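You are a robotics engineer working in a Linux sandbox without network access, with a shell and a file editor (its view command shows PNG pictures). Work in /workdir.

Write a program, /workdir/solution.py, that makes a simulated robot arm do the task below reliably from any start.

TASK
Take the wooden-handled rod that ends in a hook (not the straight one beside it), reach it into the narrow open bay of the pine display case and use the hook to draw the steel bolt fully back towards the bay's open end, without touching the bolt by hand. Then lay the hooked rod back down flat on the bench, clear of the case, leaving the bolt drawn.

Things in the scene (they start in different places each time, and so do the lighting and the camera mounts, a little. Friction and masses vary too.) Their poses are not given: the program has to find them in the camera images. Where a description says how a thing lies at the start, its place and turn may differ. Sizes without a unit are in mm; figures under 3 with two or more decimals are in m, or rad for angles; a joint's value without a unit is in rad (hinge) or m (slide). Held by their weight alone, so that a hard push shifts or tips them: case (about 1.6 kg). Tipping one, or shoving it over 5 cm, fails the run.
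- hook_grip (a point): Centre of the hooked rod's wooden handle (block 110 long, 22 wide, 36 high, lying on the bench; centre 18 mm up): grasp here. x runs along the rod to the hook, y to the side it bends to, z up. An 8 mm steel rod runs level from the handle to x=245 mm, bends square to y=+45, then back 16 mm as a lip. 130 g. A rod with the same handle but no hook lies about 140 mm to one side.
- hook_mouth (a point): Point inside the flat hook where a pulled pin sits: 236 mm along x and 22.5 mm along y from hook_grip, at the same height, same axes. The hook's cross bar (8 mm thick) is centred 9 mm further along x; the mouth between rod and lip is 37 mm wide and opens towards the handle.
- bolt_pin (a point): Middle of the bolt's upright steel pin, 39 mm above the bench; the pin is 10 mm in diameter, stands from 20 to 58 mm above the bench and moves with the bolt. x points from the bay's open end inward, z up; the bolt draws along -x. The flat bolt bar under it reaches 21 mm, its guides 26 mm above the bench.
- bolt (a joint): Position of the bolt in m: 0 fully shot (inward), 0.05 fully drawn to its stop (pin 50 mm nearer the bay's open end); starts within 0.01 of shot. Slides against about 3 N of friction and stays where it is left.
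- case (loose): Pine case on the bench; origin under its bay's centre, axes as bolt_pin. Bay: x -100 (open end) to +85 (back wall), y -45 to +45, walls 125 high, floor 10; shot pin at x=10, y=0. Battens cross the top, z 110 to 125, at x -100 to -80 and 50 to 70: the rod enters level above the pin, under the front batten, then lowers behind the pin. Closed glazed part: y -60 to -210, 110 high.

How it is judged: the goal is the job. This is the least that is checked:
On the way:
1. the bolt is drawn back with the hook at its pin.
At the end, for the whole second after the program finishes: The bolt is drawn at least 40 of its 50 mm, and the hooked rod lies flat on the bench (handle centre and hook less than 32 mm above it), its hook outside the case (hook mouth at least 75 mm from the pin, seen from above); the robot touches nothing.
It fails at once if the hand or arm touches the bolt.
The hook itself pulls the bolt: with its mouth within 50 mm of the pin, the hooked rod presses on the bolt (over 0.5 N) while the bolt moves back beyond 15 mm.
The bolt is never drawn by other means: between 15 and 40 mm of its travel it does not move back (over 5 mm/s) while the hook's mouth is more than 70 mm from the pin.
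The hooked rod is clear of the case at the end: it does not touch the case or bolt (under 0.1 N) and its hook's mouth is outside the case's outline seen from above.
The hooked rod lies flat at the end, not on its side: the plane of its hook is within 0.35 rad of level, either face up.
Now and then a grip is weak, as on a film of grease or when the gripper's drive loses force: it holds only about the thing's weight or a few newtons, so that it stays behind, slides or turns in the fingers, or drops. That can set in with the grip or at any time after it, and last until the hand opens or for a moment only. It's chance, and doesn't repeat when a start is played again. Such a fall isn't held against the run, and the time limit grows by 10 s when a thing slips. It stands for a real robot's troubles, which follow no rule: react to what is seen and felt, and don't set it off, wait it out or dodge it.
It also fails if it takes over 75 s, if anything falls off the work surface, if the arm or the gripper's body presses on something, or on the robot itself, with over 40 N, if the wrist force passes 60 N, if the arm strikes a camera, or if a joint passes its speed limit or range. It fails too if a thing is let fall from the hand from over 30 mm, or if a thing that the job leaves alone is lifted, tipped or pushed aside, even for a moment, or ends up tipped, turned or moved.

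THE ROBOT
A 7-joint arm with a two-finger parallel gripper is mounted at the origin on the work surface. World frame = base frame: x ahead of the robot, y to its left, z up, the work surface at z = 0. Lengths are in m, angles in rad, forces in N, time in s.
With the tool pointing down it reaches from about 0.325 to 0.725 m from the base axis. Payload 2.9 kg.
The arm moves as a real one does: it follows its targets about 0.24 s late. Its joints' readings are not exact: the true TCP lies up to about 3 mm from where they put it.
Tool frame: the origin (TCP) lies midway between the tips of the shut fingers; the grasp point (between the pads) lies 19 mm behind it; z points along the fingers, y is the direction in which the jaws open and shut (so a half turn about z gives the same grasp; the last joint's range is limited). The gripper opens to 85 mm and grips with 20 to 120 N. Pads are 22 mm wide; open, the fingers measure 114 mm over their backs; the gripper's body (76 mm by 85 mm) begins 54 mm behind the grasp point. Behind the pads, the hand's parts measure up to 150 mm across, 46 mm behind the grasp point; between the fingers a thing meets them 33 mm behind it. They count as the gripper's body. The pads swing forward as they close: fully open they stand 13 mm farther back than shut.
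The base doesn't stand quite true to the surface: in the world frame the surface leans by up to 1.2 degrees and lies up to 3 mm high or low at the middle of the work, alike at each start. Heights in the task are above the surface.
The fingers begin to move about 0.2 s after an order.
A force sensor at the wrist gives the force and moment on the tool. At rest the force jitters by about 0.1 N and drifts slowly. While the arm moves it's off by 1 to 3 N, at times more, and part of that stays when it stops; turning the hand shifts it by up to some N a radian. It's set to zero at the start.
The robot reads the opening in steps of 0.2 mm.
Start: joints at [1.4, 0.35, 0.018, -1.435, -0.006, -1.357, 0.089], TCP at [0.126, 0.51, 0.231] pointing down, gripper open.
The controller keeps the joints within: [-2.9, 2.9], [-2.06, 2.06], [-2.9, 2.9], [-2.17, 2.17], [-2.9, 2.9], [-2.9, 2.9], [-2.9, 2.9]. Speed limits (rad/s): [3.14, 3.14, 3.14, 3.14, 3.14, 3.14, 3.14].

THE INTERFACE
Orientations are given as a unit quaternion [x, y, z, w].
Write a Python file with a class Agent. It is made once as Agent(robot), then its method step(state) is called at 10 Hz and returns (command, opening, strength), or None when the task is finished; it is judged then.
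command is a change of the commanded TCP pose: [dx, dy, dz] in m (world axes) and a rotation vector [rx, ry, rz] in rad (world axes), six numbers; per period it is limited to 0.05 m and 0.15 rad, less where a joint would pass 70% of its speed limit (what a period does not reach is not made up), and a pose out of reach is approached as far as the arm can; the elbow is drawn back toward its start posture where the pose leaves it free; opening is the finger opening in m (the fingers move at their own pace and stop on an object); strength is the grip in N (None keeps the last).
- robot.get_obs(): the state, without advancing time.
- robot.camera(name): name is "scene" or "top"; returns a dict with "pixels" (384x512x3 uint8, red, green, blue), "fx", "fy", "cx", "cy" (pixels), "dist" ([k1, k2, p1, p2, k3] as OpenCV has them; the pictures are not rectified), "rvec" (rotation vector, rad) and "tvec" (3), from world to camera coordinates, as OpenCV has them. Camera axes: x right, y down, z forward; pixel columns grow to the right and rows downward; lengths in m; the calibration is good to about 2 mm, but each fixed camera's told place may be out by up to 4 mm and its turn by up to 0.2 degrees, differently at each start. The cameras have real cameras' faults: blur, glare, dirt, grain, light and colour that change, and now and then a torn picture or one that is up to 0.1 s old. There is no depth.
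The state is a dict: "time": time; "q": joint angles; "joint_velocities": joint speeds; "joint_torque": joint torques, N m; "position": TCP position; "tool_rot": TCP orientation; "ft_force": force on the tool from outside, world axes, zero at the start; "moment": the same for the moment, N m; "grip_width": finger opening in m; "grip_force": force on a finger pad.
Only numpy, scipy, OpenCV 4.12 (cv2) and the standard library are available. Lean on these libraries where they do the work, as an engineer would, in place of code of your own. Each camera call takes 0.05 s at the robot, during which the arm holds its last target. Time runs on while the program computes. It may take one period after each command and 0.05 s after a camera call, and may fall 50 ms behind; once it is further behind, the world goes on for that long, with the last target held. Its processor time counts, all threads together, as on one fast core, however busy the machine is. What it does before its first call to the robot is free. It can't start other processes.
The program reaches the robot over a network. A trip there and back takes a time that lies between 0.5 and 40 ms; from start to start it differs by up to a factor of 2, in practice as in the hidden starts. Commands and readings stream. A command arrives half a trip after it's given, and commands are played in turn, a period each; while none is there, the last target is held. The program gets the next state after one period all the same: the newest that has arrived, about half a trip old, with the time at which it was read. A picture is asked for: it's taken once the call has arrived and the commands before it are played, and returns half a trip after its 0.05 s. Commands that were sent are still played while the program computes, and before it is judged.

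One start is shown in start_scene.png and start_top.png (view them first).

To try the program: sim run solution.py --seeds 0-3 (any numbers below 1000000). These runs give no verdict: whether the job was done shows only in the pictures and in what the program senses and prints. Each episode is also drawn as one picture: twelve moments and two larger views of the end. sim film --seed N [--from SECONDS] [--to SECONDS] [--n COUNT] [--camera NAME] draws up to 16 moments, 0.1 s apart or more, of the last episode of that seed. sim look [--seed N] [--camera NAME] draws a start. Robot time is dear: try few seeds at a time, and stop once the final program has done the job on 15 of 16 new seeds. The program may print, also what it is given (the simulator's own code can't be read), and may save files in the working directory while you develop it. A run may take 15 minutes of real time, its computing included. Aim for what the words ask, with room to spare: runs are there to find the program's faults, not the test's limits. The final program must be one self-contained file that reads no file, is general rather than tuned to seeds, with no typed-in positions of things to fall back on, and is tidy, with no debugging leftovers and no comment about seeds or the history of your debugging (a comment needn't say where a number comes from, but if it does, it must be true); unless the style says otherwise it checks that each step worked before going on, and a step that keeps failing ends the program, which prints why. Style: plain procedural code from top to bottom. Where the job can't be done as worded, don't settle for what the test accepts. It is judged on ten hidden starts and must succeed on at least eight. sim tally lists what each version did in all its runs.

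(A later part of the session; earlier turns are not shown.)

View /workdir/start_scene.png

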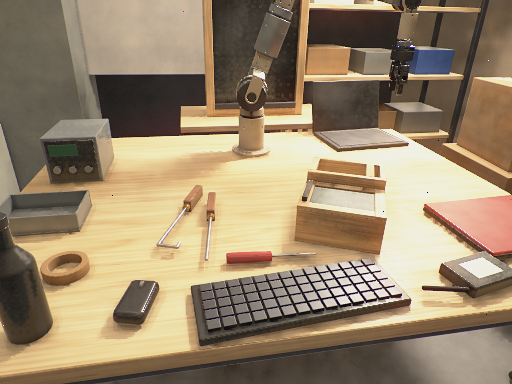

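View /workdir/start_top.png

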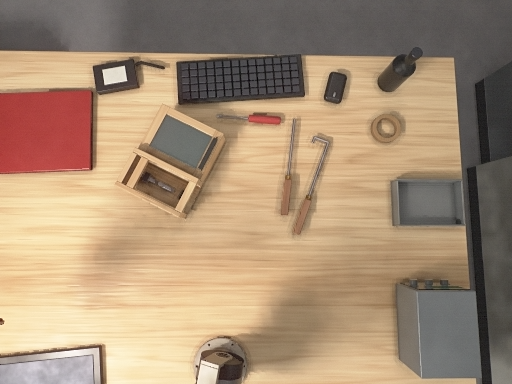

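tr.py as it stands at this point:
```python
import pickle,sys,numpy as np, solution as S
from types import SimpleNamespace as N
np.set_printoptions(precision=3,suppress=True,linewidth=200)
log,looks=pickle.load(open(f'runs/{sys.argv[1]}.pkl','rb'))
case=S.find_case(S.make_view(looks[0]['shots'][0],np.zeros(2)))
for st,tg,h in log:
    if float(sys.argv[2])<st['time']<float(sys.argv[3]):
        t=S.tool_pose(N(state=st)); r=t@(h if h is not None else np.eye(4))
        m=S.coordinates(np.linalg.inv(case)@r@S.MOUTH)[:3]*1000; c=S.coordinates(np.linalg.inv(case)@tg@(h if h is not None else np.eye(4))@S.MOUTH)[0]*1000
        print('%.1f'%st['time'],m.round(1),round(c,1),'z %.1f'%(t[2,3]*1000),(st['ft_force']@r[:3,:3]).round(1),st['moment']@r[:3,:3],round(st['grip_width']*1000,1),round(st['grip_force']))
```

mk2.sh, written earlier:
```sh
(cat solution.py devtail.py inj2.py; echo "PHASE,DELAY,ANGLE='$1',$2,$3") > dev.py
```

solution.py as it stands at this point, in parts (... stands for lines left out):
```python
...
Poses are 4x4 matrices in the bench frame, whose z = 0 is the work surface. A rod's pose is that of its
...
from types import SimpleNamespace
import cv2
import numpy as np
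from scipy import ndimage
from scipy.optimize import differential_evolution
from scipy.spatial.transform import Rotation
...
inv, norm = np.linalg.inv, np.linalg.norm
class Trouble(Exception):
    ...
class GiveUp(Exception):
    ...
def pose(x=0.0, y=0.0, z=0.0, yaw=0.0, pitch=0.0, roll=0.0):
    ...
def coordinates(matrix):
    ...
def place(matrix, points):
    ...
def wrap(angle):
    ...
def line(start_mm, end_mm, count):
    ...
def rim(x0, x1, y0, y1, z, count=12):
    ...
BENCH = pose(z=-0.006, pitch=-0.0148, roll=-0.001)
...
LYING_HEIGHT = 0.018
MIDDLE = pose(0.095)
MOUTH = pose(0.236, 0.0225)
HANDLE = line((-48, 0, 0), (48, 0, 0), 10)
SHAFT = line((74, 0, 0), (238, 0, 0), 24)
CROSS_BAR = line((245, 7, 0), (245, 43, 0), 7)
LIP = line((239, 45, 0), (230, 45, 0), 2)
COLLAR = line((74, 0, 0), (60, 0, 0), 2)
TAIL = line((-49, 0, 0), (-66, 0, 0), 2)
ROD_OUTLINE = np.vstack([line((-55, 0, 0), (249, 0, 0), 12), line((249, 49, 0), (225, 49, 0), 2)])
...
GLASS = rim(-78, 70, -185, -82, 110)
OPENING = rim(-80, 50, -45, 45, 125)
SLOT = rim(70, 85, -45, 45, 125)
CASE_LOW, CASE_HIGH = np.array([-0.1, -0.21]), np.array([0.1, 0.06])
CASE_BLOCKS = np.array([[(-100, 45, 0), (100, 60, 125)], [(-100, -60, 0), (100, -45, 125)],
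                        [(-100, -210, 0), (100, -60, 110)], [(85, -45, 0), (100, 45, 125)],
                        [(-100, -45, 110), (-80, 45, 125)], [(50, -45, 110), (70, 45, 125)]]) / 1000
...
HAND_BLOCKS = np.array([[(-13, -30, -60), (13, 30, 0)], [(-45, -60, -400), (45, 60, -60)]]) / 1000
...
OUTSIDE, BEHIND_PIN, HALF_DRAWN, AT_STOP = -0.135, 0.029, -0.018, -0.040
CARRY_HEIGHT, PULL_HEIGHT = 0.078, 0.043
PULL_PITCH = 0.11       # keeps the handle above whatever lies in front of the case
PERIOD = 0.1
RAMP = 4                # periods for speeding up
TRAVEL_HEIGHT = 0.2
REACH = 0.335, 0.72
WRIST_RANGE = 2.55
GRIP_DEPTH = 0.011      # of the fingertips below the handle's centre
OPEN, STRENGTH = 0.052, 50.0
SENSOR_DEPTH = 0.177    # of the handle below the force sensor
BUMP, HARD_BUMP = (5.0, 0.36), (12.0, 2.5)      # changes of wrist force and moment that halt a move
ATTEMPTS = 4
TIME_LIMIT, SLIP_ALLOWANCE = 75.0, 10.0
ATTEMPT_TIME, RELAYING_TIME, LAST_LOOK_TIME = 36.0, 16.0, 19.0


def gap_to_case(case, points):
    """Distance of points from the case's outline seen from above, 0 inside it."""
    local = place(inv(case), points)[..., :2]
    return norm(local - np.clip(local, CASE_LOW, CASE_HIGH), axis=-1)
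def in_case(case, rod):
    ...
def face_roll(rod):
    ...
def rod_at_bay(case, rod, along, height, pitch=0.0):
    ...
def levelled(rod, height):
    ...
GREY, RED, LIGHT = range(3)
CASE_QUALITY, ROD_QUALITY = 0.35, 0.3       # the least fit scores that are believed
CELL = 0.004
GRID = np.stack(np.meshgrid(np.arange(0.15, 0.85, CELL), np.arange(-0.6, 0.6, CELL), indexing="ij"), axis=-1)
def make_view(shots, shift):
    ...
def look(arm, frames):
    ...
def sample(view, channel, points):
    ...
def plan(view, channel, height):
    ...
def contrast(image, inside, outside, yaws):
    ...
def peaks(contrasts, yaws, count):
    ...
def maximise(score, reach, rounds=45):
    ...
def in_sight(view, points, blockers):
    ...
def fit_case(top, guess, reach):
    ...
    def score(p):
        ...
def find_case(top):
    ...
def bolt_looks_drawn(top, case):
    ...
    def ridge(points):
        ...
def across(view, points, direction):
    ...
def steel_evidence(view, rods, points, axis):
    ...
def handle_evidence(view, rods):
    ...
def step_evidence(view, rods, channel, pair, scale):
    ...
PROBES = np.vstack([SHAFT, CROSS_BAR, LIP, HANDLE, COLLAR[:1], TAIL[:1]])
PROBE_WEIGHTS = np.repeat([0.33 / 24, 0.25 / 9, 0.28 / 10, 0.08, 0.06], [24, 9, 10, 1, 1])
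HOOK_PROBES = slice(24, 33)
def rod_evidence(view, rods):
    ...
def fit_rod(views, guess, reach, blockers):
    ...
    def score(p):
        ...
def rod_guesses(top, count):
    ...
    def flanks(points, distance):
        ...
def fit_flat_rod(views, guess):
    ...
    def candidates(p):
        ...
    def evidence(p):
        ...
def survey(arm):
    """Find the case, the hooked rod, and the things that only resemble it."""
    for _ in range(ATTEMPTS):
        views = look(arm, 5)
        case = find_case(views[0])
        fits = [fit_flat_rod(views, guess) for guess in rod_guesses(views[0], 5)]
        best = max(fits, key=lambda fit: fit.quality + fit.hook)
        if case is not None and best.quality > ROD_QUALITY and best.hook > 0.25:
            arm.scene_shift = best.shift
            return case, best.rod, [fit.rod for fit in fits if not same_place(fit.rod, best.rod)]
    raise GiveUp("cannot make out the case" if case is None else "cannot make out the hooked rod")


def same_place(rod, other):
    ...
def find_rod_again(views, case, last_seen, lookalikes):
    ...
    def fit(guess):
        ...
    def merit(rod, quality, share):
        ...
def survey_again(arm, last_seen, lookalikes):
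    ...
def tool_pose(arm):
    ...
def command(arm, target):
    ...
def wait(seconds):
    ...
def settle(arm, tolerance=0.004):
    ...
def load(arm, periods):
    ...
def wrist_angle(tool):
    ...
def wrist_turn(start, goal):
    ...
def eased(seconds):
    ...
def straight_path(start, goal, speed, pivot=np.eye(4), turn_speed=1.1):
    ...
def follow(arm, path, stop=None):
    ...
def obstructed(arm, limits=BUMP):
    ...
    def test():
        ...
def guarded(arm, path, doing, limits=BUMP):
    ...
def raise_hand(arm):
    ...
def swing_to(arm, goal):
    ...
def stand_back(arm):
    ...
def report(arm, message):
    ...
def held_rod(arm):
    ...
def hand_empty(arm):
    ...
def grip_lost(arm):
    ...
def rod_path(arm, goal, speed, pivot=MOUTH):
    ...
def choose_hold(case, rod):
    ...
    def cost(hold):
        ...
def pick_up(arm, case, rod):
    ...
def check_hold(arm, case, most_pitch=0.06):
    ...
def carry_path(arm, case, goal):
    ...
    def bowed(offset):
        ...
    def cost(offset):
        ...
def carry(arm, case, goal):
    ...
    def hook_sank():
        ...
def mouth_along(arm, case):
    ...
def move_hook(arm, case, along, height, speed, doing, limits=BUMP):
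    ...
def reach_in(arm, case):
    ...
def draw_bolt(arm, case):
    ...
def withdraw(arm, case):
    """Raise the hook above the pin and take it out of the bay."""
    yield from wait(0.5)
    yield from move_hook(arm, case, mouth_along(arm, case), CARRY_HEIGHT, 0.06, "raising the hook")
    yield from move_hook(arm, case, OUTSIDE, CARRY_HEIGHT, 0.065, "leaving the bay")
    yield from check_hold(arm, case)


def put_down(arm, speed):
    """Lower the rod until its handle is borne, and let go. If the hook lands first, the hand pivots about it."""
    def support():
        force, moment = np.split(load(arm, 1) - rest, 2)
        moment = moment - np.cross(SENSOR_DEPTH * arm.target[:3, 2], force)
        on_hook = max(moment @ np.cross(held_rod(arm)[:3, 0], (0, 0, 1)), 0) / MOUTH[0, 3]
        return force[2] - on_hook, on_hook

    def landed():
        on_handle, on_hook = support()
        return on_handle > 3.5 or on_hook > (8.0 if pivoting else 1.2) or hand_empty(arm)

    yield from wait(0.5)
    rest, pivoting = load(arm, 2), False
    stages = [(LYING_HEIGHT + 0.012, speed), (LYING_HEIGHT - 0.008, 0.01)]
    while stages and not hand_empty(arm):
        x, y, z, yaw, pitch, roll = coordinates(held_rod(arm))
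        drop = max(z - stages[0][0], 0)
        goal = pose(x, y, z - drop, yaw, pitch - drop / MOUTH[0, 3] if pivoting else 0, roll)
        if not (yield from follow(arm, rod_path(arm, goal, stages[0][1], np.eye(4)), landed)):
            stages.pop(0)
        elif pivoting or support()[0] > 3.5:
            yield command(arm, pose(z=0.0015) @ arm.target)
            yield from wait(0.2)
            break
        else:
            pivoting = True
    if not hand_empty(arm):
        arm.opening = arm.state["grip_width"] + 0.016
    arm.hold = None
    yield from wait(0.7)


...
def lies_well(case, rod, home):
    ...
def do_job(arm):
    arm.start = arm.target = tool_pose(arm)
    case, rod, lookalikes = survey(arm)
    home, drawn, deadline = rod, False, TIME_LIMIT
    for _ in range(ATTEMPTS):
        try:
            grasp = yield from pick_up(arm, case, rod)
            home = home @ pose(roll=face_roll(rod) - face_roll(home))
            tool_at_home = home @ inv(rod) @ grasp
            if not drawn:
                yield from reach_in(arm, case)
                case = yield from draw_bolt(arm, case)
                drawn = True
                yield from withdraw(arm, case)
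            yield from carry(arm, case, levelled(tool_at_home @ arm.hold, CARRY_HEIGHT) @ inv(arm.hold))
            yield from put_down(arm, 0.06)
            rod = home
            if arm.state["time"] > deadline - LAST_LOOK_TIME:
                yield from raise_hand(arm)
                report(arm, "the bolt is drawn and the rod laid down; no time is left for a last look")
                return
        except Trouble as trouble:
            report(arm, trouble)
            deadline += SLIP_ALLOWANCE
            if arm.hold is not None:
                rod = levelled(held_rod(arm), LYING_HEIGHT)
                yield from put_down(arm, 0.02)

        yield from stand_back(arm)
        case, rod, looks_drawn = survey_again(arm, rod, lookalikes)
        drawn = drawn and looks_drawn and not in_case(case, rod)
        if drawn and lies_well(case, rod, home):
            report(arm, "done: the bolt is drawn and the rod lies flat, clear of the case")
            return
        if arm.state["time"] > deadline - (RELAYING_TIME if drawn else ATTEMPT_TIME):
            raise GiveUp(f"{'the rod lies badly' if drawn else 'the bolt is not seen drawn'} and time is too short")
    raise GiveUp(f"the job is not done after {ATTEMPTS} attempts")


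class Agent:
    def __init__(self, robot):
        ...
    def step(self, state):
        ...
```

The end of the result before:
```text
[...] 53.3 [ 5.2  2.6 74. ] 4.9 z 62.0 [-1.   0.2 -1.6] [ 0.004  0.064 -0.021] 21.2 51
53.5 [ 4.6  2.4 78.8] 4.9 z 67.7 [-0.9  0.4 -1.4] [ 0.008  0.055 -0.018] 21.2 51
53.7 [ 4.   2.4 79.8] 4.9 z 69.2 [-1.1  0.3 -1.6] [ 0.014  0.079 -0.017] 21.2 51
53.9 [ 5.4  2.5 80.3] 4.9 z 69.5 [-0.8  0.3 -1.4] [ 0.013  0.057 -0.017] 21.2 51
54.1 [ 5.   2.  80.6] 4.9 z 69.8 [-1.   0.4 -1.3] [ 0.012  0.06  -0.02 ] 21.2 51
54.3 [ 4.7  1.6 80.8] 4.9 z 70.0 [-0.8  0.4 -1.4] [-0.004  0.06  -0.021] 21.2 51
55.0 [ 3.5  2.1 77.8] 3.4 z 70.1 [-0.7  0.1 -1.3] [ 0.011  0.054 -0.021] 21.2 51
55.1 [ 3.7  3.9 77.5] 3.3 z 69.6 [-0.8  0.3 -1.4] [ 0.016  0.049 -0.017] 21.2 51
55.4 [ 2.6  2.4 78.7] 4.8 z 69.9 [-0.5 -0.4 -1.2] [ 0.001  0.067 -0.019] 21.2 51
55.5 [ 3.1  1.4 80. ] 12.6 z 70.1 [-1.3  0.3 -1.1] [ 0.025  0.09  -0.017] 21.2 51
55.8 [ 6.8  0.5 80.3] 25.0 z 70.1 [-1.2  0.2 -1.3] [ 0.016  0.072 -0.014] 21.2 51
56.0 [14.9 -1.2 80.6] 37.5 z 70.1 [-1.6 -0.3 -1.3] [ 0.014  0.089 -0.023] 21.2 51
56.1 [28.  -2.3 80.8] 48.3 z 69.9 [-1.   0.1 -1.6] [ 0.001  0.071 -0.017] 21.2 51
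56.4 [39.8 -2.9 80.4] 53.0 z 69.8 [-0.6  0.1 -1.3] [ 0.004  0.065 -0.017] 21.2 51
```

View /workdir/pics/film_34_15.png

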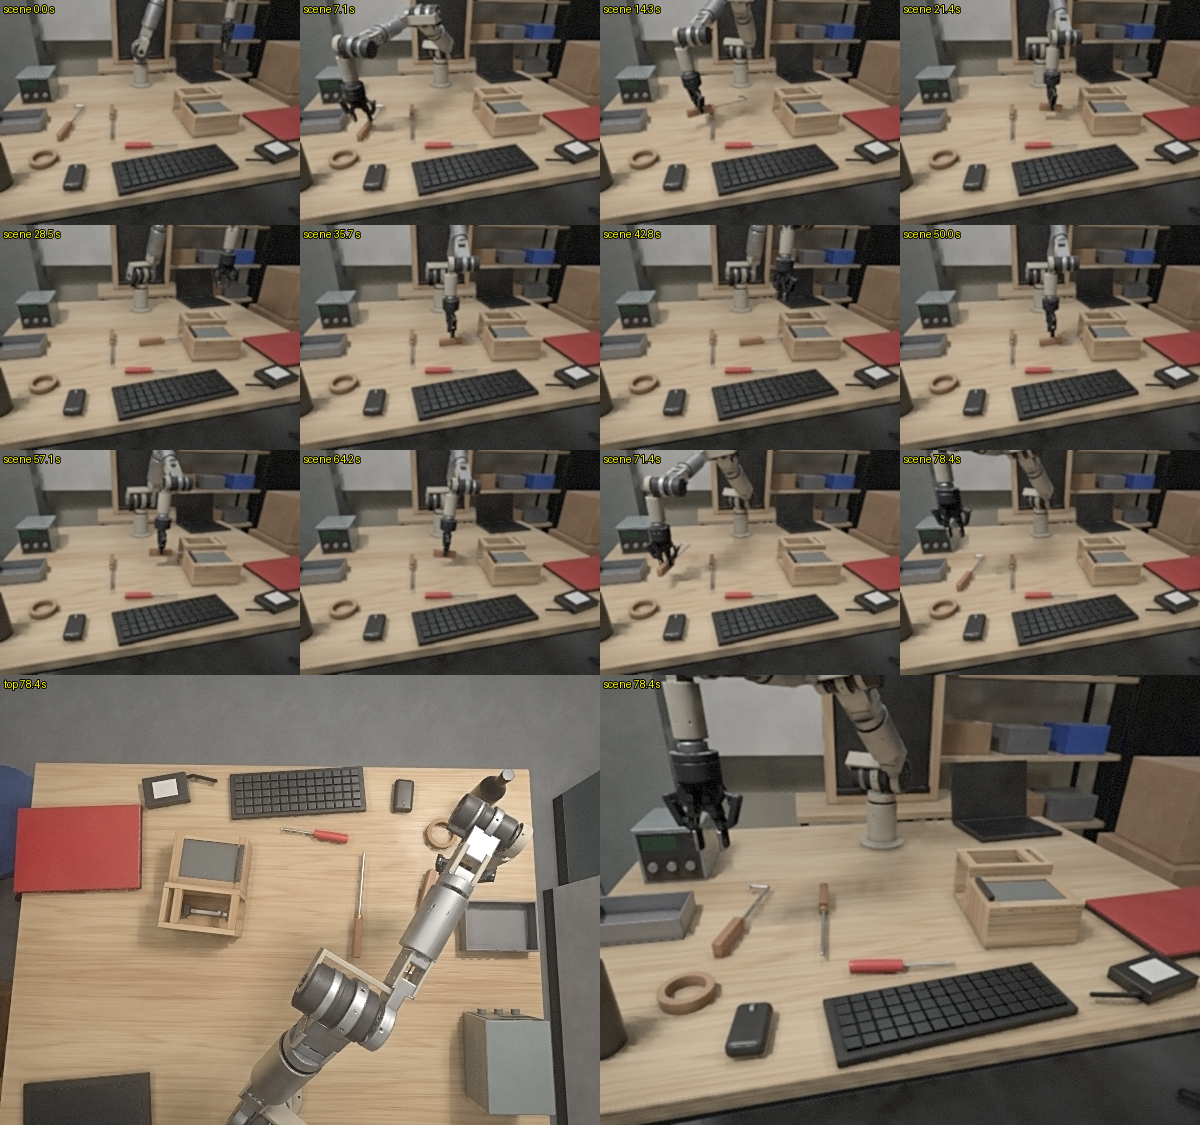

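```bash
cd /workdir; python3 - <<'E'
s=open('solution.py').read()
def rep(a,b):
    global s
    assert a in s,a; s=s.replace(a,b)
rep('LYING_HEIGHT - 0.008','LYING_HEIGHT - 0.006')
rep('return case, best.rod, [fit.rod for fit in fits if not same_place(fit.rod, best.rod)]','''others = [fit.rod for fit in fits if fit.quality > 0.2 and not same_place(fit.rod, best.rod)]
            return case, best.rod, others''')
rep('def put_down','''def sidestep(arm, case, lookalikes):
    """Before an unplanned put-down outside the case, take the handle off any tool that lies under it."""
    rod = levelled(held_rod(arm), held_rod(arm)[2, 3])
    if not lookalikes or hand_empty(arm) or in_case(case, rod) or rod[2, 3] < 0.06:
        return
    things = place(np.array(lookalikes), ROD_OUTLINE[:12]).reshape(-1, 3)[:, :2]

    def cost(goal):
        outline = place(goal, ROD_OUTLINE)
        gaps = norm(outline[:, None, :2] - things, axis=-1).min(axis=1)
        radius = norm(goal[:2, 3])
        if gap_to_case(case, outline).min() < 0.015 or not REACH[0] < radius < REACH[1]:
            return np.inf
        crowding = max(0.05 - gaps[:5].min(), 0) + 0.3 * max(0.025 - gaps[5:].min(), 0)
        return crowding + 0.05 * norm(outline - place(rod, ROD_OUTLINE), axis=1).mean()

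    goals = [rod @ pose(shift) @ MOUTH @ pose(yaw=swing) @ inv(MOUTH)
             for shift in np.linspace(-0.1, 0.1, 9) for swing in np.linspace(-0.3, 0.3, 7)]
    goal = min([rod] + goals, key=cost)
    yield from wait(0.4)
    if not hand_empty(arm) and not np.allclose(goal, rod):
        yield from follow(arm, rod_path(arm, goal, 0.08, np.eye(4)), lambda: hand_empty(arm))


def put_down''')
rep('''                rod = levelled(held_rod(arm), LYING_HEIGHT)
''','''                yield from sidestep(arm, case, lookalikes)
                rod = levelled(held_rod(arm), LYING_HEIGHT)
''')
open('solution.py','w').write(s)
E
sh mk2.sh carry 14 0.26; sim run dev.py --seeds 12
```

```text
seed 12: ran (82.33 s, 1.28 s of it while the program computed)
  peaks (forces smoothed over 0.04 s; joint_speed as a share of its limit): {'wrist_N': 16.58, 'joint_speed': 0.34}
  printed:
    INJECT 13.125
    14.5 s: the rod has slipped in the fingers
    35.0 s: lost the grip while lifting the rod
    63.6 s: pulled the pin to x = -40 mm with 3.4 N; the case gave 4 mm
    79.8 s: done: the bolt is drawn and the rod lies flat, clear of the case
    log 85896 79.8
seed 12 drawn, picture: /workdir/pics/film_35_12.png
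1 run
```

```bash
cd /workdir; python3 tr.py 85896 14.4 22 | awk 'NR%3==0'; python3 tr.py 85896 34 36; sim film --seed 12 --from 13 --to 52 --n 16
```

```text
15.2 [-134.8    0.5   79.1] -135.0 z 68.2 [ 0.1  0.5 -1.1] [ 0.006  0.05  -0.004] 21.2 50
15.5 [-134.8    0.3   79. ] -136.8 z 68.1 [ 0.   0.2 -1.1] [0.008 0.049 0.004] 21.2 50
15.8 [-136.3    0.    78.9] -152.9 z 68.1 [ 0.3  0.6 -1.3] [ 0.007  0.057 -0.001] 21.2 50
16.1 [-147.8   -0.4   78.8] -174.3 z 68.1 [ 0.5  0.3 -1. ] [0.009 0.05  0.006] 21.2 50
16.4 [-168.5   -0.    78.9] -185.0 z 68.0 [ 0.  -0.2 -0.8] [0.012 0.06  0.002] 21.2 50
16.7 [-183.8    0.1   78.9] -185.0 z 68.1 [-0.2  0.1 -0.9] [0.01  0.062 0.005] 21.2 50
17.0 [-186.     0.2   79. ] -185.0 z 68.1 [ 0.   0.5 -0.8] [ 0.009  0.051 -0.003] 21.2 50
17.3 [-184.9    0.4   78.7] -185.0 z 67.7 [-0.1  0.3 -1.1] [-0.002  0.05   0.003] 21.2 50
17.6 [-185.    -0.3   75.7] -185.0 z 64.9 [ 0.1  0.3 -0.9] [0.009 0.046 0.009] 21.2 50
17.9 [-185.4   -1.3   70.2] -185.0 z 59.6 [-0.   0.7 -1.2] [0.014 0.048 0.006] 21.2 50
18.2 [-184.8   -1.    64.3] -184.8 z 53.2 [-0.6 -0.2  2. ] [ 0.033 -0.526  0.008] 21.2 50
18.5 [-184.3   -0.2   63.9] -184.8 z 52.2 [0.  0.1 1.5] [-0.054 -0.455 -0.084] 21.2 50
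18.8 [-182.8    1.1   67. ] -185.0 z 52.7 [-0.   0.1 -0.4] [ 0.005  0.078 -0.002] 21.2 50
19.1 [-184.1   -0.5   67.1] -185.3 z 47.5 [-0.   0.5 -0.8] [0.019 0.092 0.003] 21.2 50
19.4 [-185.3   -0.4   67.1] -185.8 z 41.6 [-0.2  0.3 -0.7] [ 0.022  0.111 -0.009] 21.2 50
19.7 [-185.6   -0.4   67.2] -186.4 z 35.9 [ 0.2  0.3 -0.3] [ 0.007  0.065 -0.006] 21.2 50
20.0 [-186.    -0.4   67.2] -187.1 z 30.2 [ 0.2  0.1 -0.4] [-0.017  0.091 -0.003] 21.2 50
20.3 [-186.8   -0.3   67.5] -187.5 z 24.9 [ 0.2 -0.2  2.8] [ 0.021 -0.287  0.004] 21.2 50
20.6 [-187.1   -0.3   67.8] -187.1 z 21.5 [0.8 0.  5.5] [-0.038 -0.745 -0.03 ] 21.2 51
20.9 [-187.2   -0.3   67.7] -187.1 z 20.5 [ 0.5 -0.4  5. ] [-0.173 -0.61  -0.093] 21.2 51
21.2 [-184.8  -44.9   57.8] -185.6 z 21.5 [ 0.5 -0.3 -1.5] [-0.025  0.217  0.011] 21.2 50
21.5 [-185.6  -45.5   59. ] -185.6 z 23.5 [ 0.2 -0.2 -0.3] [ 0.016 -0.101 -0.001] 37.2 0
21.8 [-185.6  -45.2   59.4] -185.6 z 24.0 [-0.  -0.4 -0.3] [ 0.006 -0.096  0.002] 37.2 0
34.1 [-656.5  -10.3    1.2] -656.5 z 7.2 [-0.3 -0.4 -0.3] [-0.013  0.036 -0.013] 52.1 0
34.2 [-656.4  -10.1    0.7] -656.5 z 6.7 [-0.3 -0.3 -0.4] [-0.011  0.035 -0.019] 52.1 0
34.3 [-656.4  -10.     0.3] -656.5 z 6.3 [-0.3 -0.4 -0.5] [-0.019  0.038 -0.013] 52.1 0
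34.4 [-656.3   -9.8   -0.2] -656.5 z 5.9 [-0.3 -0.2 -0.3] [-0.016  0.033 -0.017] 44.8 0
34.5 [-656.2   -9.6   -0.6] -656.5 z 5.5 [-0.3 -0.2 -0.4] [-0.012  0.027 -0.009] 29.9 0
34.6 [-185.1    5.5   23. ] -185.2 z 5.7 [ 0.3 -0.3 -0.2] [0.021 0.036 0.015] 21.4 50
34.7 [-184.9    5.3   23.3] -185.2 z 6.0 [ 0.5 -0.2 -0.5] [0.031 0.04  0.021] 21.4 50
34.8 [-185.     4.1   24. ] -185.1 z 7.0 [ 0.2 -0.7 -0.7] [0.033 0.045 0.02 ] 21.6 37
34.9 [-185.6    4.2   25.4] -185.6 z 9.1 [ 0.1 -0.4 -0.3] [0.026 0.028 0.021] 21.9 5
35.0 [-185.3    2.9   28.9] -185.6 z 12.8 [ 0.2 -0.2  0. ] [-0.02   0.019 -0.011] 21.9 4
35.1 [-185.3    3.3   31.2] -185.6 z 15.5 [ 0.1 -0.1  0.6] [0.038 0.064 0.019] 21.9 4
35.2 [-184.9    3.3   31.2] -185.6 z 15.1 [0.4 0.1 0.6] [0.067 0.018 0.001] 21.9 4
35.3 [-185.1    3.4   30.6] -185.6 z 14.5 [0.  0.1 0.5] [ 0.06   0.005 -0.012] 21.9 4
35.4 [-185.4    3.4   29.8] -185.6 z 13.9 [0.1 0.1 0.8] [0.073 0.017 0.008] 21.9 4
35.5 [-185.6    3.5   28.4] -185.6 z 12.4 [ 0.4 -0.4  0.7] [ 0.012  0.021 -0.011] 21.9 5
35.6 [-185.7    3.7   27.4] -185.6 z 11.3 [ 0.7 -0.4  0.7] [-0.01   0.035 -0.005] 21.9 5
35.7 [-185.8    3.6   26.4] -185.5 z 10.6 [ 0.4 -0.4  1. ] [-0.013  0.02   0.001] 21.9 5
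35.8 [-186.1    3.5   25.2] -185.5 z 10.1 [ 0.4 -0.5  0.8] [-0.026 -0.005  0.009] 21.9 5
35.9 [-186.2    3.5   23.7] -185.5 z 9.5 [ 0.3 -0.9  0.8] [-0.051  0.043 -0.004] 21.9 5
36.0 [-185.6    3.8   22.2] -185.5 z 8.9 [ 0.3 -0.3  0.4] [-0.021  0.074 -0.005] 21.9 4
picture: /workdir/pics/part_2_12.png
```

View /workdir/pics/part_2_12.png

View /workdir/pics/film_35_12.png

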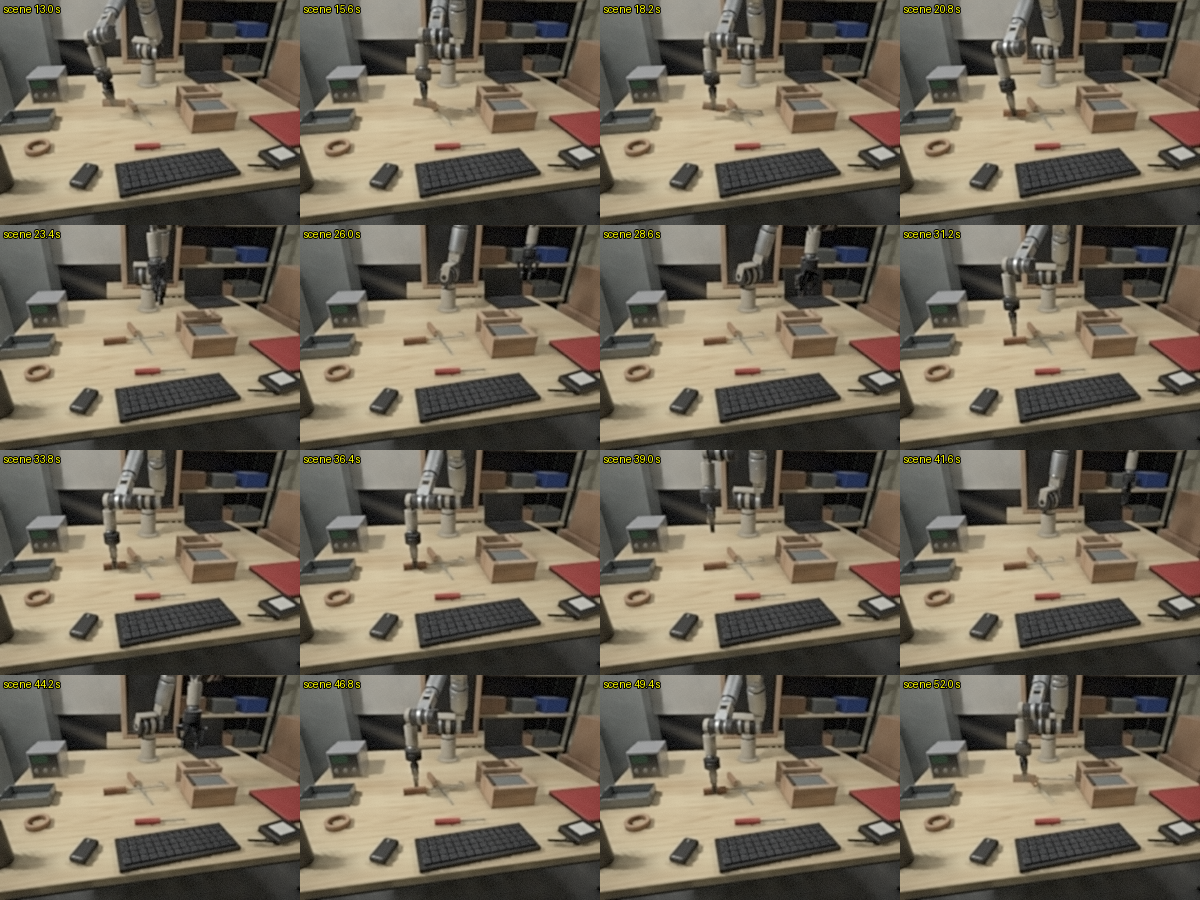

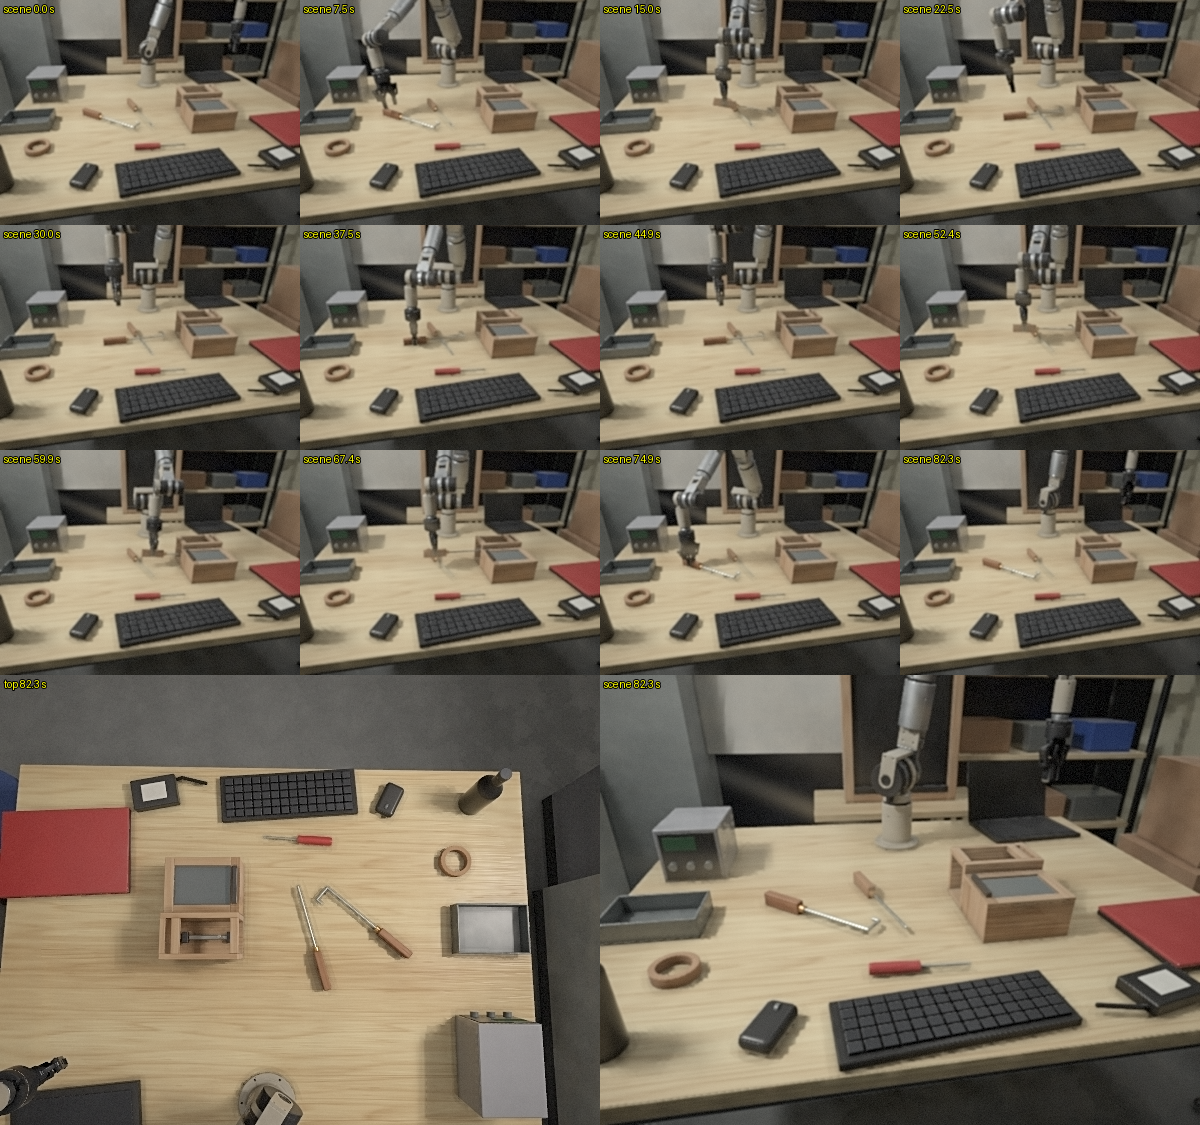

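```bash
cd /workdir; sed -i 's/> deadline - LAST_LOOK_TIME/> TIME_LIMIT - LAST_LOOK_TIME/; s/36.0, 16.0, 19.0/36.0, 16.0, 9.0/' solution.py; awk 'length>120' solution.py; sed -n '70,125p;335,760p' solution.py
```

```text
HANDLE = line((-48, 0, 0), (48, 0, 0), 10)
SHAFT = line((74, 0, 0), (238, 0, 0), 24)
CROSS_BAR = line((245, 7, 0), (245, 43, 0), 7)
LIP = line((239, 45, 0), (230, 45, 0), 2)
COLLAR = line((74, 0, 0), (60, 0, 0), 2)
TAIL = line((-49, 0, 0), (-66, 0, 0), 2)
ROD_OUTLINE = np.vstack([line((-55, 0, 0), (249, 0, 0), 12), line((249, 49, 0), (225, 49, 0), 2)])

# The case, in its own frame.
GLASS = rim(-78, 70, -185, -82, 110)
OPENING = rim(-80, 50, -45, 45, 125)
SLOT = rim(70, 85, -45, 45, 125)
CASE_LOW, CASE_HIGH = np.array([-0.1, -0.21]), np.array([0.1, 0.06])
CASE_BLOCKS = np.array([[(-100, 45, 0), (100, 60, 125)], [(-100, -60, 0), (100, -45, 125)],
                        [(-100, -210, 0), (100, -60, 110)], [(85, -45, 0), (100, 45, 125)],
                        [(-100, -45, 110), (-80, 45, 125)], [(50, -45, 110), (70, 45, 125)]]) / 1000

# The hand, in the tool frame: what of it hides things from the cameras.
HAND_BLOCKS = np.array([[(-13, -30, -60), (13, 30, 0)], [(-45, -60, -400), (45, 60, -60)]]) / 1000

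# Places of the hook's mouth along the bay, and its heights.
OUTSIDE, BEHIND_PIN, HALF_DRAWN, AT_STOP = -0.135, 0.029, -0.018, -0.040
CARRY_HEIGHT, PULL_HEIGHT = 0.078, 0.043
PULL_PITCH = 0.11       # keeps the handle above whatever lies in front of the case

PERIOD = 0.1
RAMP = 4                # periods for speeding up
TRAVEL_HEIGHT = 0.2
REACH = 0.335, 0.72
WRIST_RANGE = 2.55
GRIP_DEPTH = 0.011      # of the fingertips below the handle's centre
OPEN, STRENGTH = 0.052, 50.0
SENSOR_DEPTH = 0.177    # of the handle below the force sensor
BUMP, HARD_BUMP = (5.0, 0.36), (12.0, 2.5)      # changes of wrist force and moment that halt a move
ATTEMPTS = 4
TIME_LIMIT, SLIP_ALLOWANCE = 75.0, 10.0
ATTEMPT_TIME, RELAYING_TIME, LAST_LOOK_TIME = 36.0, 16.0, 9.0


def gap_to_case(case, points):
    """Distance of points from the case's outline seen from above, 0 inside it."""
    local = place(inv(case), points)[..., :2]
    return norm(local - np.clip(local, CASE_LOW, CASE_HIGH), axis=-1)


def in_case(case, rod):
    return gap_to_case(case, place(rod, ROD_OUTLINE)).min() < 0.004


def face_roll(rod):
    """The roll at which the rod is flat with the same face up as now."""
    return 0.0 if rod[2, 2] > 0 else np.pi


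def rod_at_bay(case, rod, along, height, pitch=0.0):
    """The rod's pose with its mouth on the bay's centre line."""
        return guess @ MIDDLE @ pose(p[0], p[1], 0, p[2]) @ inv(MIDDLE)

    def evidence(p):
        rods = candidates(p)
        scene = SimpleNamespace(**{**vars(views[1]), "shift": p[3:].T[:, None]})
        return (rod_evidence(views[0], rods) + rod_evidence(scene, rods)) / 2

    p, quality = maximise(lambda p: evidence(p) @ PROBE_WEIGHTS, (0.035, 0.009, 0.06, 4.5, 4.5), 55)
    return SimpleNamespace(rod=candidates(p), quality=quality, shift=p[3:],
                           hook=evidence(p[:, None])[0, HOOK_PROBES].mean())


def survey(arm):
    """Find the case, the hooked rod, and the things that only resemble it."""
    for _ in range(ATTEMPTS):
        views = look(arm, 5)
        case = find_case(views[0])
        fits = [fit_flat_rod(views, guess) for guess in rod_guesses(views[0], 5)]
        best = max(fits, key=lambda fit: fit.quality + fit.hook)
        if case is not None and best.quality > ROD_QUALITY and best.hook > 0.25:
            arm.scene_shift = best.shift
            others = [fit.rod for fit in fits if fit.quality > 0.2 and not same_place(fit.rod, best.rod)]
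            return case, best.rod, others
    raise GiveUp("cannot make out the case" if case is None else "cannot make out the hooked rod")


def same_place(rod, other):
    along, aside, _, yaw, _, _ = coordinates(inv(levelled(rod, 0)) @ levelled(other, 0))
    return abs(along) < 0.05 and abs(aside) < 0.012 and abs(yaw) < 0.12


def find_rod_again(views, case, last_seen, lookalikes):
    """Find the rod after it has left the hand, however it has come to lie."""
    def fit(guess):
        return fit_rod(views, guess, (0.035, 0.012, 0.012, 0.07, 0.07), [(case, CASE_BLOCKS)])

    def merit(rod, quality, share):
        """All the evidence there is for a pose; in doubt, the rod has not turned over."""
        return quality * share + 0.02 * rod[2, 2] * last_seen[2, 2]

    rod, quality, share = fit(last_seen)
    if quality > 0.55:
        return rod
    guesses = [guess for guess in rod_guesses(views[0], 6)
               if norm(guess[:2, 3] - last_seen[:2, 3]) < 0.25
               and not any(same_place(guess, other) for other in lookalikes)]
    fits = [fit(guess @ pose(roll=roll)) for guess in guesses[:2] for roll in (0, np.pi, np.pi / 2)]
    rod, quality, _ = max(fits + [(rod, quality, share)], key=lambda found: merit(*found))
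    return rod if quality > ROD_QUALITY else None


def survey_again(arm, last_seen, lookalikes):
    """Find the case and the rod anew, and see whether the bolt looks drawn."""
    for _ in range(2):
        views = look(arm, 4)
        case = find_case(views[0])
        rod = None if case is None else find_rod_again(views, case, last_seen, lookalikes)
        if rod is not None:
            return case, rod, bolt_looks_drawn(views[0], case)
    raise GiveUp("cannot find the case again" if case is None else "cannot find the hooked rod again")


# ---------------------------------------------------------------- moving

def tool_pose(arm):
    """The tool's pose as the joints read it."""
    tool = pose(*arm.state["position"])
    tool[:3, :3] = Rotation.from_quat(arm.state["tool_rot"]).as_matrix()
    return inv(BENCH) @ tool


def command(arm, target):
    """The change of the commanded pose that makes it this target."""
    old, new = BENCH @ arm.target, BENCH @ target
    arm.target = target
    return np.r_[new[:3, 3] - old[:3, 3], Rotation.from_matrix(new[:3, :3] @ old[:3, :3].T).as_rotvec()]


def wait(seconds):
    for _ in range(round(seconds / PERIOD)):
        yield np.zeros(6)


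def settle(arm, tolerance=0.004):
    """Let the arm come to rest. If it has not followed its commands, count further moves from where it is."""
    yield from wait(0.4)
    for _ in range(10):
        before = arm.state["position"]
        yield from wait(PERIOD)
        if norm(arm.state["position"] - before) < 0.0006:
            break
    move = coordinates(inv(arm.target) @ tool_pose(arm))
    if norm(move[:3]) > tolerance or norm(move[3:]) > 0.02:
        arm.target = tool_pose(arm)


def load(arm, periods):
    """Force and moment on the tool, averaged over the last periods."""
    return np.mean(arm.loads[-periods:], axis=0)


def wrist_angle(tool):
    """Roughly the last joint's angle at this pose of the downward tool."""
    return wrap(np.arctan2(tool[1, 3], tool[0, 3]) - np.arctan2(tool[1, 0], tool[0, 0]))


def wrist_turn(start, goal):
    """The turn about the vertical from one tool pose to another that the last joint's range allows."""
    swing = np.arctan2(goal[1, 3], goal[0, 3]) - np.arctan2(start[1, 3], start[0, 3])
    return swing - (wrist_angle(goal) - wrist_angle(start))


def eased(seconds):
    """Shares of the way, one per period, with a soft start and stop."""
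    speeds = np.convolve(np.ones(max(int(np.ceil(seconds / PERIOD)), 1)), np.ones(RAMP))
    return np.cumsum(speeds) / speeds.sum()


def straight_path(start, goal, speed, pivot=np.eye(4), turn_speed=1.1):
    """Tool poses that take a pivot, given in the tool frame, along a straight line."""
    first = coordinates(start @ pivot)
    change = coordinates(goal @ pivot) - first
    change[3:] = wrap(change[3:])
    change[3] += 2 * np.pi * round((wrist_turn(start, goal) - change[3]) / (2 * np.pi))
    shares = eased(max(norm(change[:3]) / speed, norm(change[3:] * (1, 3, 3)) / turn_speed))
    return pose(*(first + shares[:, None] * change).T) @ inv(pivot)


def follow(arm, path, stop=None):
    """Play a path. If stop() comes true, halt where the tool is and return True."""
    for target in path:
        yield command(arm, target)
        if stop is not None and stop():
            yield command(arm, tool_pose(arm))
            return True
    return False


def obstructed(arm, limits=BUMP):
    """A test for follow(): has the force or the moment changed by more than its limit, or is the grip lost?"""
    rest = load(arm, 3)

    def test():
        changes = norm((arm.loads[-2:] - rest).reshape(2, 2, 3), axis=-1)
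        return changes[:, 0].mean() > limits[0] or changes[:, 1].min() > limits[1] or grip_lost(arm)

    return test


def guarded(arm, path, doing, limits=BUMP):
    """Play a path that should meet nothing."""
    if (yield from follow(arm, path, obstructed(arm, limits))):
        raise Trouble(f"{'lost the grip' if grip_lost(arm) else 'met something'} while {doing}")


def raise_hand(arm):
    if arm.target[2, 3] < TRAVEL_HEIGHT:
        yield from follow(arm, straight_path(arm.target, pose(z=TRAVEL_HEIGHT - arm.target[2, 3]) @ arm.target, 0.3))


def swing_to(arm, goal):
    """Take the empty hand up, then round the base to a high pose."""
    yield from raise_hand(arm)
    ends = np.array([coordinates(arm.target), coordinates(goal)])
    ends[:, :2] = [(norm(end[:2]), np.arctan2(end[1], end[0])) for end in ends]
    change = ends[1] - ends[0]
    change[3:] = wrist_turn(arm.target, goal), change[4], wrap(change[5])
    seconds = max(abs(change[0]) / 0.3, abs(change[1]) / 1.1, abs(change[3]) / 1.4, abs(change[3] - change[1]) / 1.5)
    radius, bearing, *others = (ends[0] + eased(seconds)[:, None] * change).T
    yield from follow(arm, pose(radius * np.cos(bearing), radius * np.sin(bearing), *others))


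def stand_back(arm):
    """Take the hand out of the cameras' way, to where it started."""
    x, y, z = arm.start[:3, 3]
    yield from swing_to(arm, pose(x, y, z, np.arctan2(y, x) - 0.5 * wrist_angle(arm.target), 0, np.pi))
    yield from settle(arm)


# ---------------------------------------------------------------- handling the rod

def report(arm, message):
    print(f"{arm.state['time']:.1f} s: {message}")


def held_rod(arm):
    """The rod's pose at the commanded tool pose."""
    return arm.target @ arm.hold


def hand_empty(arm):
    return arm.state["grip_width"] < 0.014


def grip_lost(arm):
    return arm.hold is not None and (hand_empty(arm) or arm.state["grip_force"] < 0.25 * STRENGTH)


def rod_path(arm, goal, speed, pivot=MOUTH):
    """Tool poses that bring the held rod to a pose."""
    return straight_path(arm.target, goal @ inv(arm.hold), speed, arm.hold @ pivot)


def choose_hold(case, rod):
    """The rod's pose in the tool frame: of the two grasps, the one that needs less turning to reach the bay."""
    def cost(hold):
        here, there = rod @ inv(hold), rod_at_bay(case, rod, OUTSIDE, CARRY_HEIGHT) @ inv(hold)
        beyond_range = max(abs(wrist_angle(here)), abs(wrist_angle(there)), WRIST_RANGE) - WRIST_RANGE
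        return abs(wrist_turn(here, there)) + 0.1 * abs(wrist_angle(here)) + 100 * beyond_range

    return min((pose(z=-GRIP_DEPTH, yaw=yaw, roll=np.pi - face_roll(rod)) for yaw in (0, np.pi)), key=cost)


def pick_up(arm, case, rod):
    """Grasp the handle, lift it, and feel that the whole rod has come along. Returns the tool's pose at the grasp."""
    if abs(rod[2, 1]) > 0.7:
        raise GiveUp("the rod lies on its side")
    x, y, z, yaw, pitch, _ = coordinates(rod)
    rod = pose(x, y, max(z, LYING_HEIGHT), yaw, pitch, face_roll(rod))
    grasp = rod @ inv(choose_hold(case, rod))
    above = pose(z=0.042) @ grasp
    arm.opening = OPEN
    yield from swing_to(arm, pose(z=TRAVEL_HEIGHT - grasp[2, 3]) @ grasp)
    for _ in range(ATTEMPTS):
        yield from guarded(arm, straight_path(arm.target, above, 0.25), "reaching for the handle", HARD_BUMP)
        yield from settle(arm, 0.0)
        if norm((arm.target - above)[:3, 3]) < 0.01:
            break
    else:
        raise GiveUp("the handle is out of reach")

    if (yield from follow(arm, straight_path(arm.target, grasp, 0.03), obstructed(arm))):
        if arm.target[2, 3] > grasp[2, 3] + 0.016:
            raise Trouble("met something while lowering the fingers round the handle")
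        yield command(arm, pose(z=0.003) @ arm.target)
    yield from wait(0.5)
    empty = load(arm, 3)
    arm.opening = 0.0
    for _ in range(12):
        yield from wait(PERIOD)
        if arm.state["grip_force"] > 0.8 * STRENGTH:
            break
    grasp, arm.hold = arm.target, inv(arm.target) @ rod
    if not 0.016 < arm.state["grip_width"] < 0.027:
        raise Trouble("the fingers did not close on the handle's sides")

    if (yield from follow(arm, rod_path(arm, levelled(rod, CARRY_HEIGHT), 0.1), lambda: grip_lost(arm))):
        raise Trouble("lost the grip while lifting the rod")
    yield from wait(0.7)
    overhang = (load(arm, 3) - empty)[3:] @ np.cross((0, 0, 1), rod[:3, 0])
    if overhang < 0.025 and not in_case(case, rod):
        raise Trouble("the hook did not come up with the handle")
    return grasp


def check_hold(arm, case, most_pitch=0.06):
    """Look where the rod sits in the hand and take it over, unless it has slipped too far. Returns the views."""
    yield from settle(arm)
    tool = tool_pose(arm)
    expected = tool @ arm.hold
    views = look(arm, 3)
    rod, quality, _ = fit_rod(views, expected, (0.035, 0.012, 0.01, 0.002, most_pitch + 0.04),
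                              [(case, CASE_BLOCKS), (tool, HAND_BLOCKS)])
    slide, _, _, _, pitch, _ = coordinates(inv(expected) @ rod)
    if quality < ROD_QUALITY or abs(slide) > 0.016 or abs(pitch) > most_pitch:
        raise Trouble("the rod has slipped in the fingers")
    arm.hold = inv(tool) @ rod
    return views


def carry_path(arm, case, goal):
    """Tool poses for carrying the rod, bowed as little as keeps it off the case and within reach."""
    path = straight_path(arm.target, goal, 0.16, arm.hold @ MIDDLE)
    bow = np.sin(np.pi * eased((len(path) - RAMP + 0.5) * PERIOD))

    def bowed(offset):
        return pose(offset[0] * bow, offset[1] * bow) @ path

    def cost(offset):
        tools = bowed(offset)
        radius = norm(tools[:, :2, 3], axis=1)
        rod_gap = gap_to_case(case, place(tools @ arm.hold, ROD_OUTLINE)).min(axis=1)
        hand_gap = gap_to_case(case, tools[:, :3, 3])
        shortfalls = np.array([0.03 * bow - rod_gap, 0.08 - hand_gap, REACH[0] - radius, radius - REACH[1]])
        return np.maximum(shortfalls, 0).sum() + 0.02 * norm(offset)

    steps = np.linspace(-0.12, 0.12, 9)
    return bowed(min(((dx, dy) for dx in steps for dy in steps), key=cost))


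def carry(arm, case, goal):
    """Carry the rod until the tool is at the goal, stopping to look if the hook's weight seems to leave the wrist."""
    def hook_sank():
        moments = np.array(arm.loads[-10:])[:, 3:] @ np.cross((0, 0, 1), held_rod(arm)[:3, 0])
        return np.median(moments[:5]) - np.median(moments[5:]) > 0.04

    for _ in range(2):
        blocked = obstructed(arm)
        if not (yield from follow(arm, carry_path(arm, case, goal), lambda: blocked() or hook_sank())):
            return
        if blocked():
            raise Trouble(f"{'lost the grip' if grip_lost(arm) else 'met something'} while carrying the rod")
        yield from check_hold(arm, case)
    yield from guarded(arm, carry_path(arm, case, goal), "carrying the rod")


def mouth_along(arm, case):
    """How far along the bay the hook's mouth is."""
    return (inv(case) @ held_rod(arm) @ MOUTH)[0, 3]


def move_hook(arm, case, along, height, speed, doing, limits=BUMP):
    """Move the hook's mouth to a place on the bay's centre line."""
    pitch = PULL_PITCH if height == PULL_HEIGHT else 0.0
    path = rod_path(arm, rod_at_bay(case, held_rod(arm), along, height, pitch), speed)
    yield from guarded(arm, path, doing, limits)


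def reach_in(arm, case):
    """Reach in over the pin and lower the hook behind it."""
    if not in_case(case, held_rod(arm)):
        yield from carry(arm, case, rod_at_bay(case, held_rod(arm), OUTSIDE, CARRY_HEIGHT) @ inv(arm.hold))
    yield from check_hold(arm, case, 0.14)
    yield from move_hook(arm, case, mouth_along(arm, case), CARRY_HEIGHT, 0.05, "lining up with the bay")
    yield from move_hook(arm, case, BEHIND_PIN, CARRY_HEIGHT, 0.065, "reaching into the bay")
    yield from move_hook(arm, case, BEHIND_PIN, PULL_HEIGHT, 0.05, "lowering the hook")
    yield from check_hold(arm, case)


def draw_bolt(arm, case):
    """Pull the pin to its stop and return the case's new pose.

    The case slides under little more force than the bolt, so the stop cannot be felt. The hook is instead
    pulled in stages until it is seen to stand at the stop, wherever the case then is.
    """
    free, first = load(arm, 3), case
    for along in (HALF_DRAWN, AT_STOP - 0.004, AT_STOP - 0.006, AT_STOP - 0.008):
        yield from move_hook(arm, case, along, PULL_HEIGHT, 0.03, "pulling the bolt", HARD_BUMP)
        yield from wait(0.3)
        pull = max((load(arm, periods) - free)[:3] @ case[:3, 0] for periods in (3, 8))
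        top, _ = yield from check_hold(arm, case)
        moved, quality = fit_case(top, case, (0.03, 0.03, 0.15))
        case = moved if quality > CASE_QUALITY else case
        shoved = norm((case - first)[:3, 3])
        if pull > 1.2 and mouth_along(arm, case) < AT_STOP + 0.004:
            report(arm, f"pulled the pin to x = {1000 * mouth_along(arm, case):.0f} mm with {pull:.1f} N; "
                        f"the case gave {1000 * shoved:.0f} mm")
            yield from move_hook(arm, case, AT_STOP + 0.008, PULL_HEIGHT, 0.03, "freeing the hook", HARD_BUMP)
            return case
        if shoved > 0.025:
            raise GiveUp("the case moves along instead of the bolt")
    raise Trouble("the hook has not brought the pin to its stop")


def withdraw(arm, case):
    """Raise the hook above the pin and take it out of the bay."""
    yield from wait(0.5)
    yield from move_hook(arm, case, mouth_along(arm, case), CARRY_HEIGHT, 0.06, "raising the hook")
    yield from move_hook(arm, case, OUTSIDE, CARRY_HEIGHT, 0.065, "leaving the bay")
    yield from check_hold(arm, case)


def sidestep(arm, case, lookalikes):
    """Before an unplanned put-down outside the case, take the handle off any tool that lies under it."""
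    rod = levelled(held_rod(arm), held_rod(arm)[2, 3])
    if not lookalikes or hand_empty(arm) or in_case(case, rod) or rod[2, 3] < 0.06:
        return
    things = place(np.array(lookalikes), ROD_OUTLINE[:12]).reshape(-1, 3)[:, :2]

    def cost(goal):
        outline = place(goal, ROD_OUTLINE)
        gaps = norm(outline[:, None, :2] - things, axis=-1).min(axis=1)
        radius = norm(goal[:2, 3])
        if gap_to_case(case, outline).min() < 0.015 or not REACH[0] < radius < REACH[1]:
            return np.inf
        crowding = max(0.05 - gaps[:5].min(), 0) + 0.3 * max(0.025 - gaps[5:].min(), 0)
        return crowding + 0.05 * norm(outline - place(rod, ROD_OUTLINE), axis=1).mean()

    goals = [rod @ pose(shift) @ MOUTH @ pose(yaw=swing) @ inv(MOUTH)
             for shift in np.linspace(-0.1, 0.1, 9) for swing in np.linspace(-0.3, 0.3, 7)]
    goal = min([rod] + goals, key=cost)
    yield from wait(0.4)
    if not hand_empty(arm) and not np.allclose(goal, rod):
        yield from follow(arm, rod_path(arm, goal, 0.08, np.eye(4)), lambda: hand_empty(arm))


def put_down(arm, speed):
    """Lower the rod until its handle is borne, and let go. If the hook lands first, the hand pivots about it."""
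    def support():
        force, moment = np.split(load(arm, 1) - rest, 2)
        moment = moment - np.cross(SENSOR_DEPTH * arm.target[:3, 2], force)
        on_hook = max(moment @ np.cross(held_rod(arm)[:3, 0], (0, 0, 1)), 0) / MOUTH[0, 3]
        return force[2] - on_hook, on_hook

    def landed():
        on_handle, on_hook = support()
        return on_handle > 3.5 or on_hook > (8.0 if pivoting else 1.2) or hand_empty(arm)

    yield from wait(0.5)
    rest, pivoting = load(arm, 2), False
    stages = [(LYING_HEIGHT + 0.012, speed), (LYING_HEIGHT - 0.006, 0.01)]
    while stages and not hand_empty(arm):
        x, y, z, yaw, pitch, roll = coordinates(held_rod(arm))
        drop = max(z - stages[0][0], 0)
        goal = pose(x, y, z - drop, yaw, pitch - drop / MOUTH[0, 3] if pivoting else 0, roll)
        if not (yield from follow(arm, rod_path(arm, goal, stages[0][1], np.eye(4)), landed)):
            stages.pop(0)
        elif pivoting or support()[0] > 3.5:
            yield command(arm, pose(z=0.0015) @ arm.target)
            yield from wait(0.2)
            break
        else:
            pivoting = True
    if not hand_empty(arm):
        arm.opening = arm.state["grip_width"] + 0.016
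    arm.hold = None
    yield from wait(0.7)


# ---------------------------------------------------------------- the job

def lies_well(case, rod, home):
    """Is the rod flat on the bench and clear of the case? Away from its own place it might lie on something."""
    flat = abs(rod[2, 2]) > 0.95 and place(rod, ROD_OUTLINE)[:, 2].max() < (0.03 if same_place(rod, home) else 0.024)
    from_pin = norm((rod @ MOUTH - case @ pose(AT_STOP))[:2, 3])
    return flat and from_pin > 0.1 and not in_case(case, rod)
```

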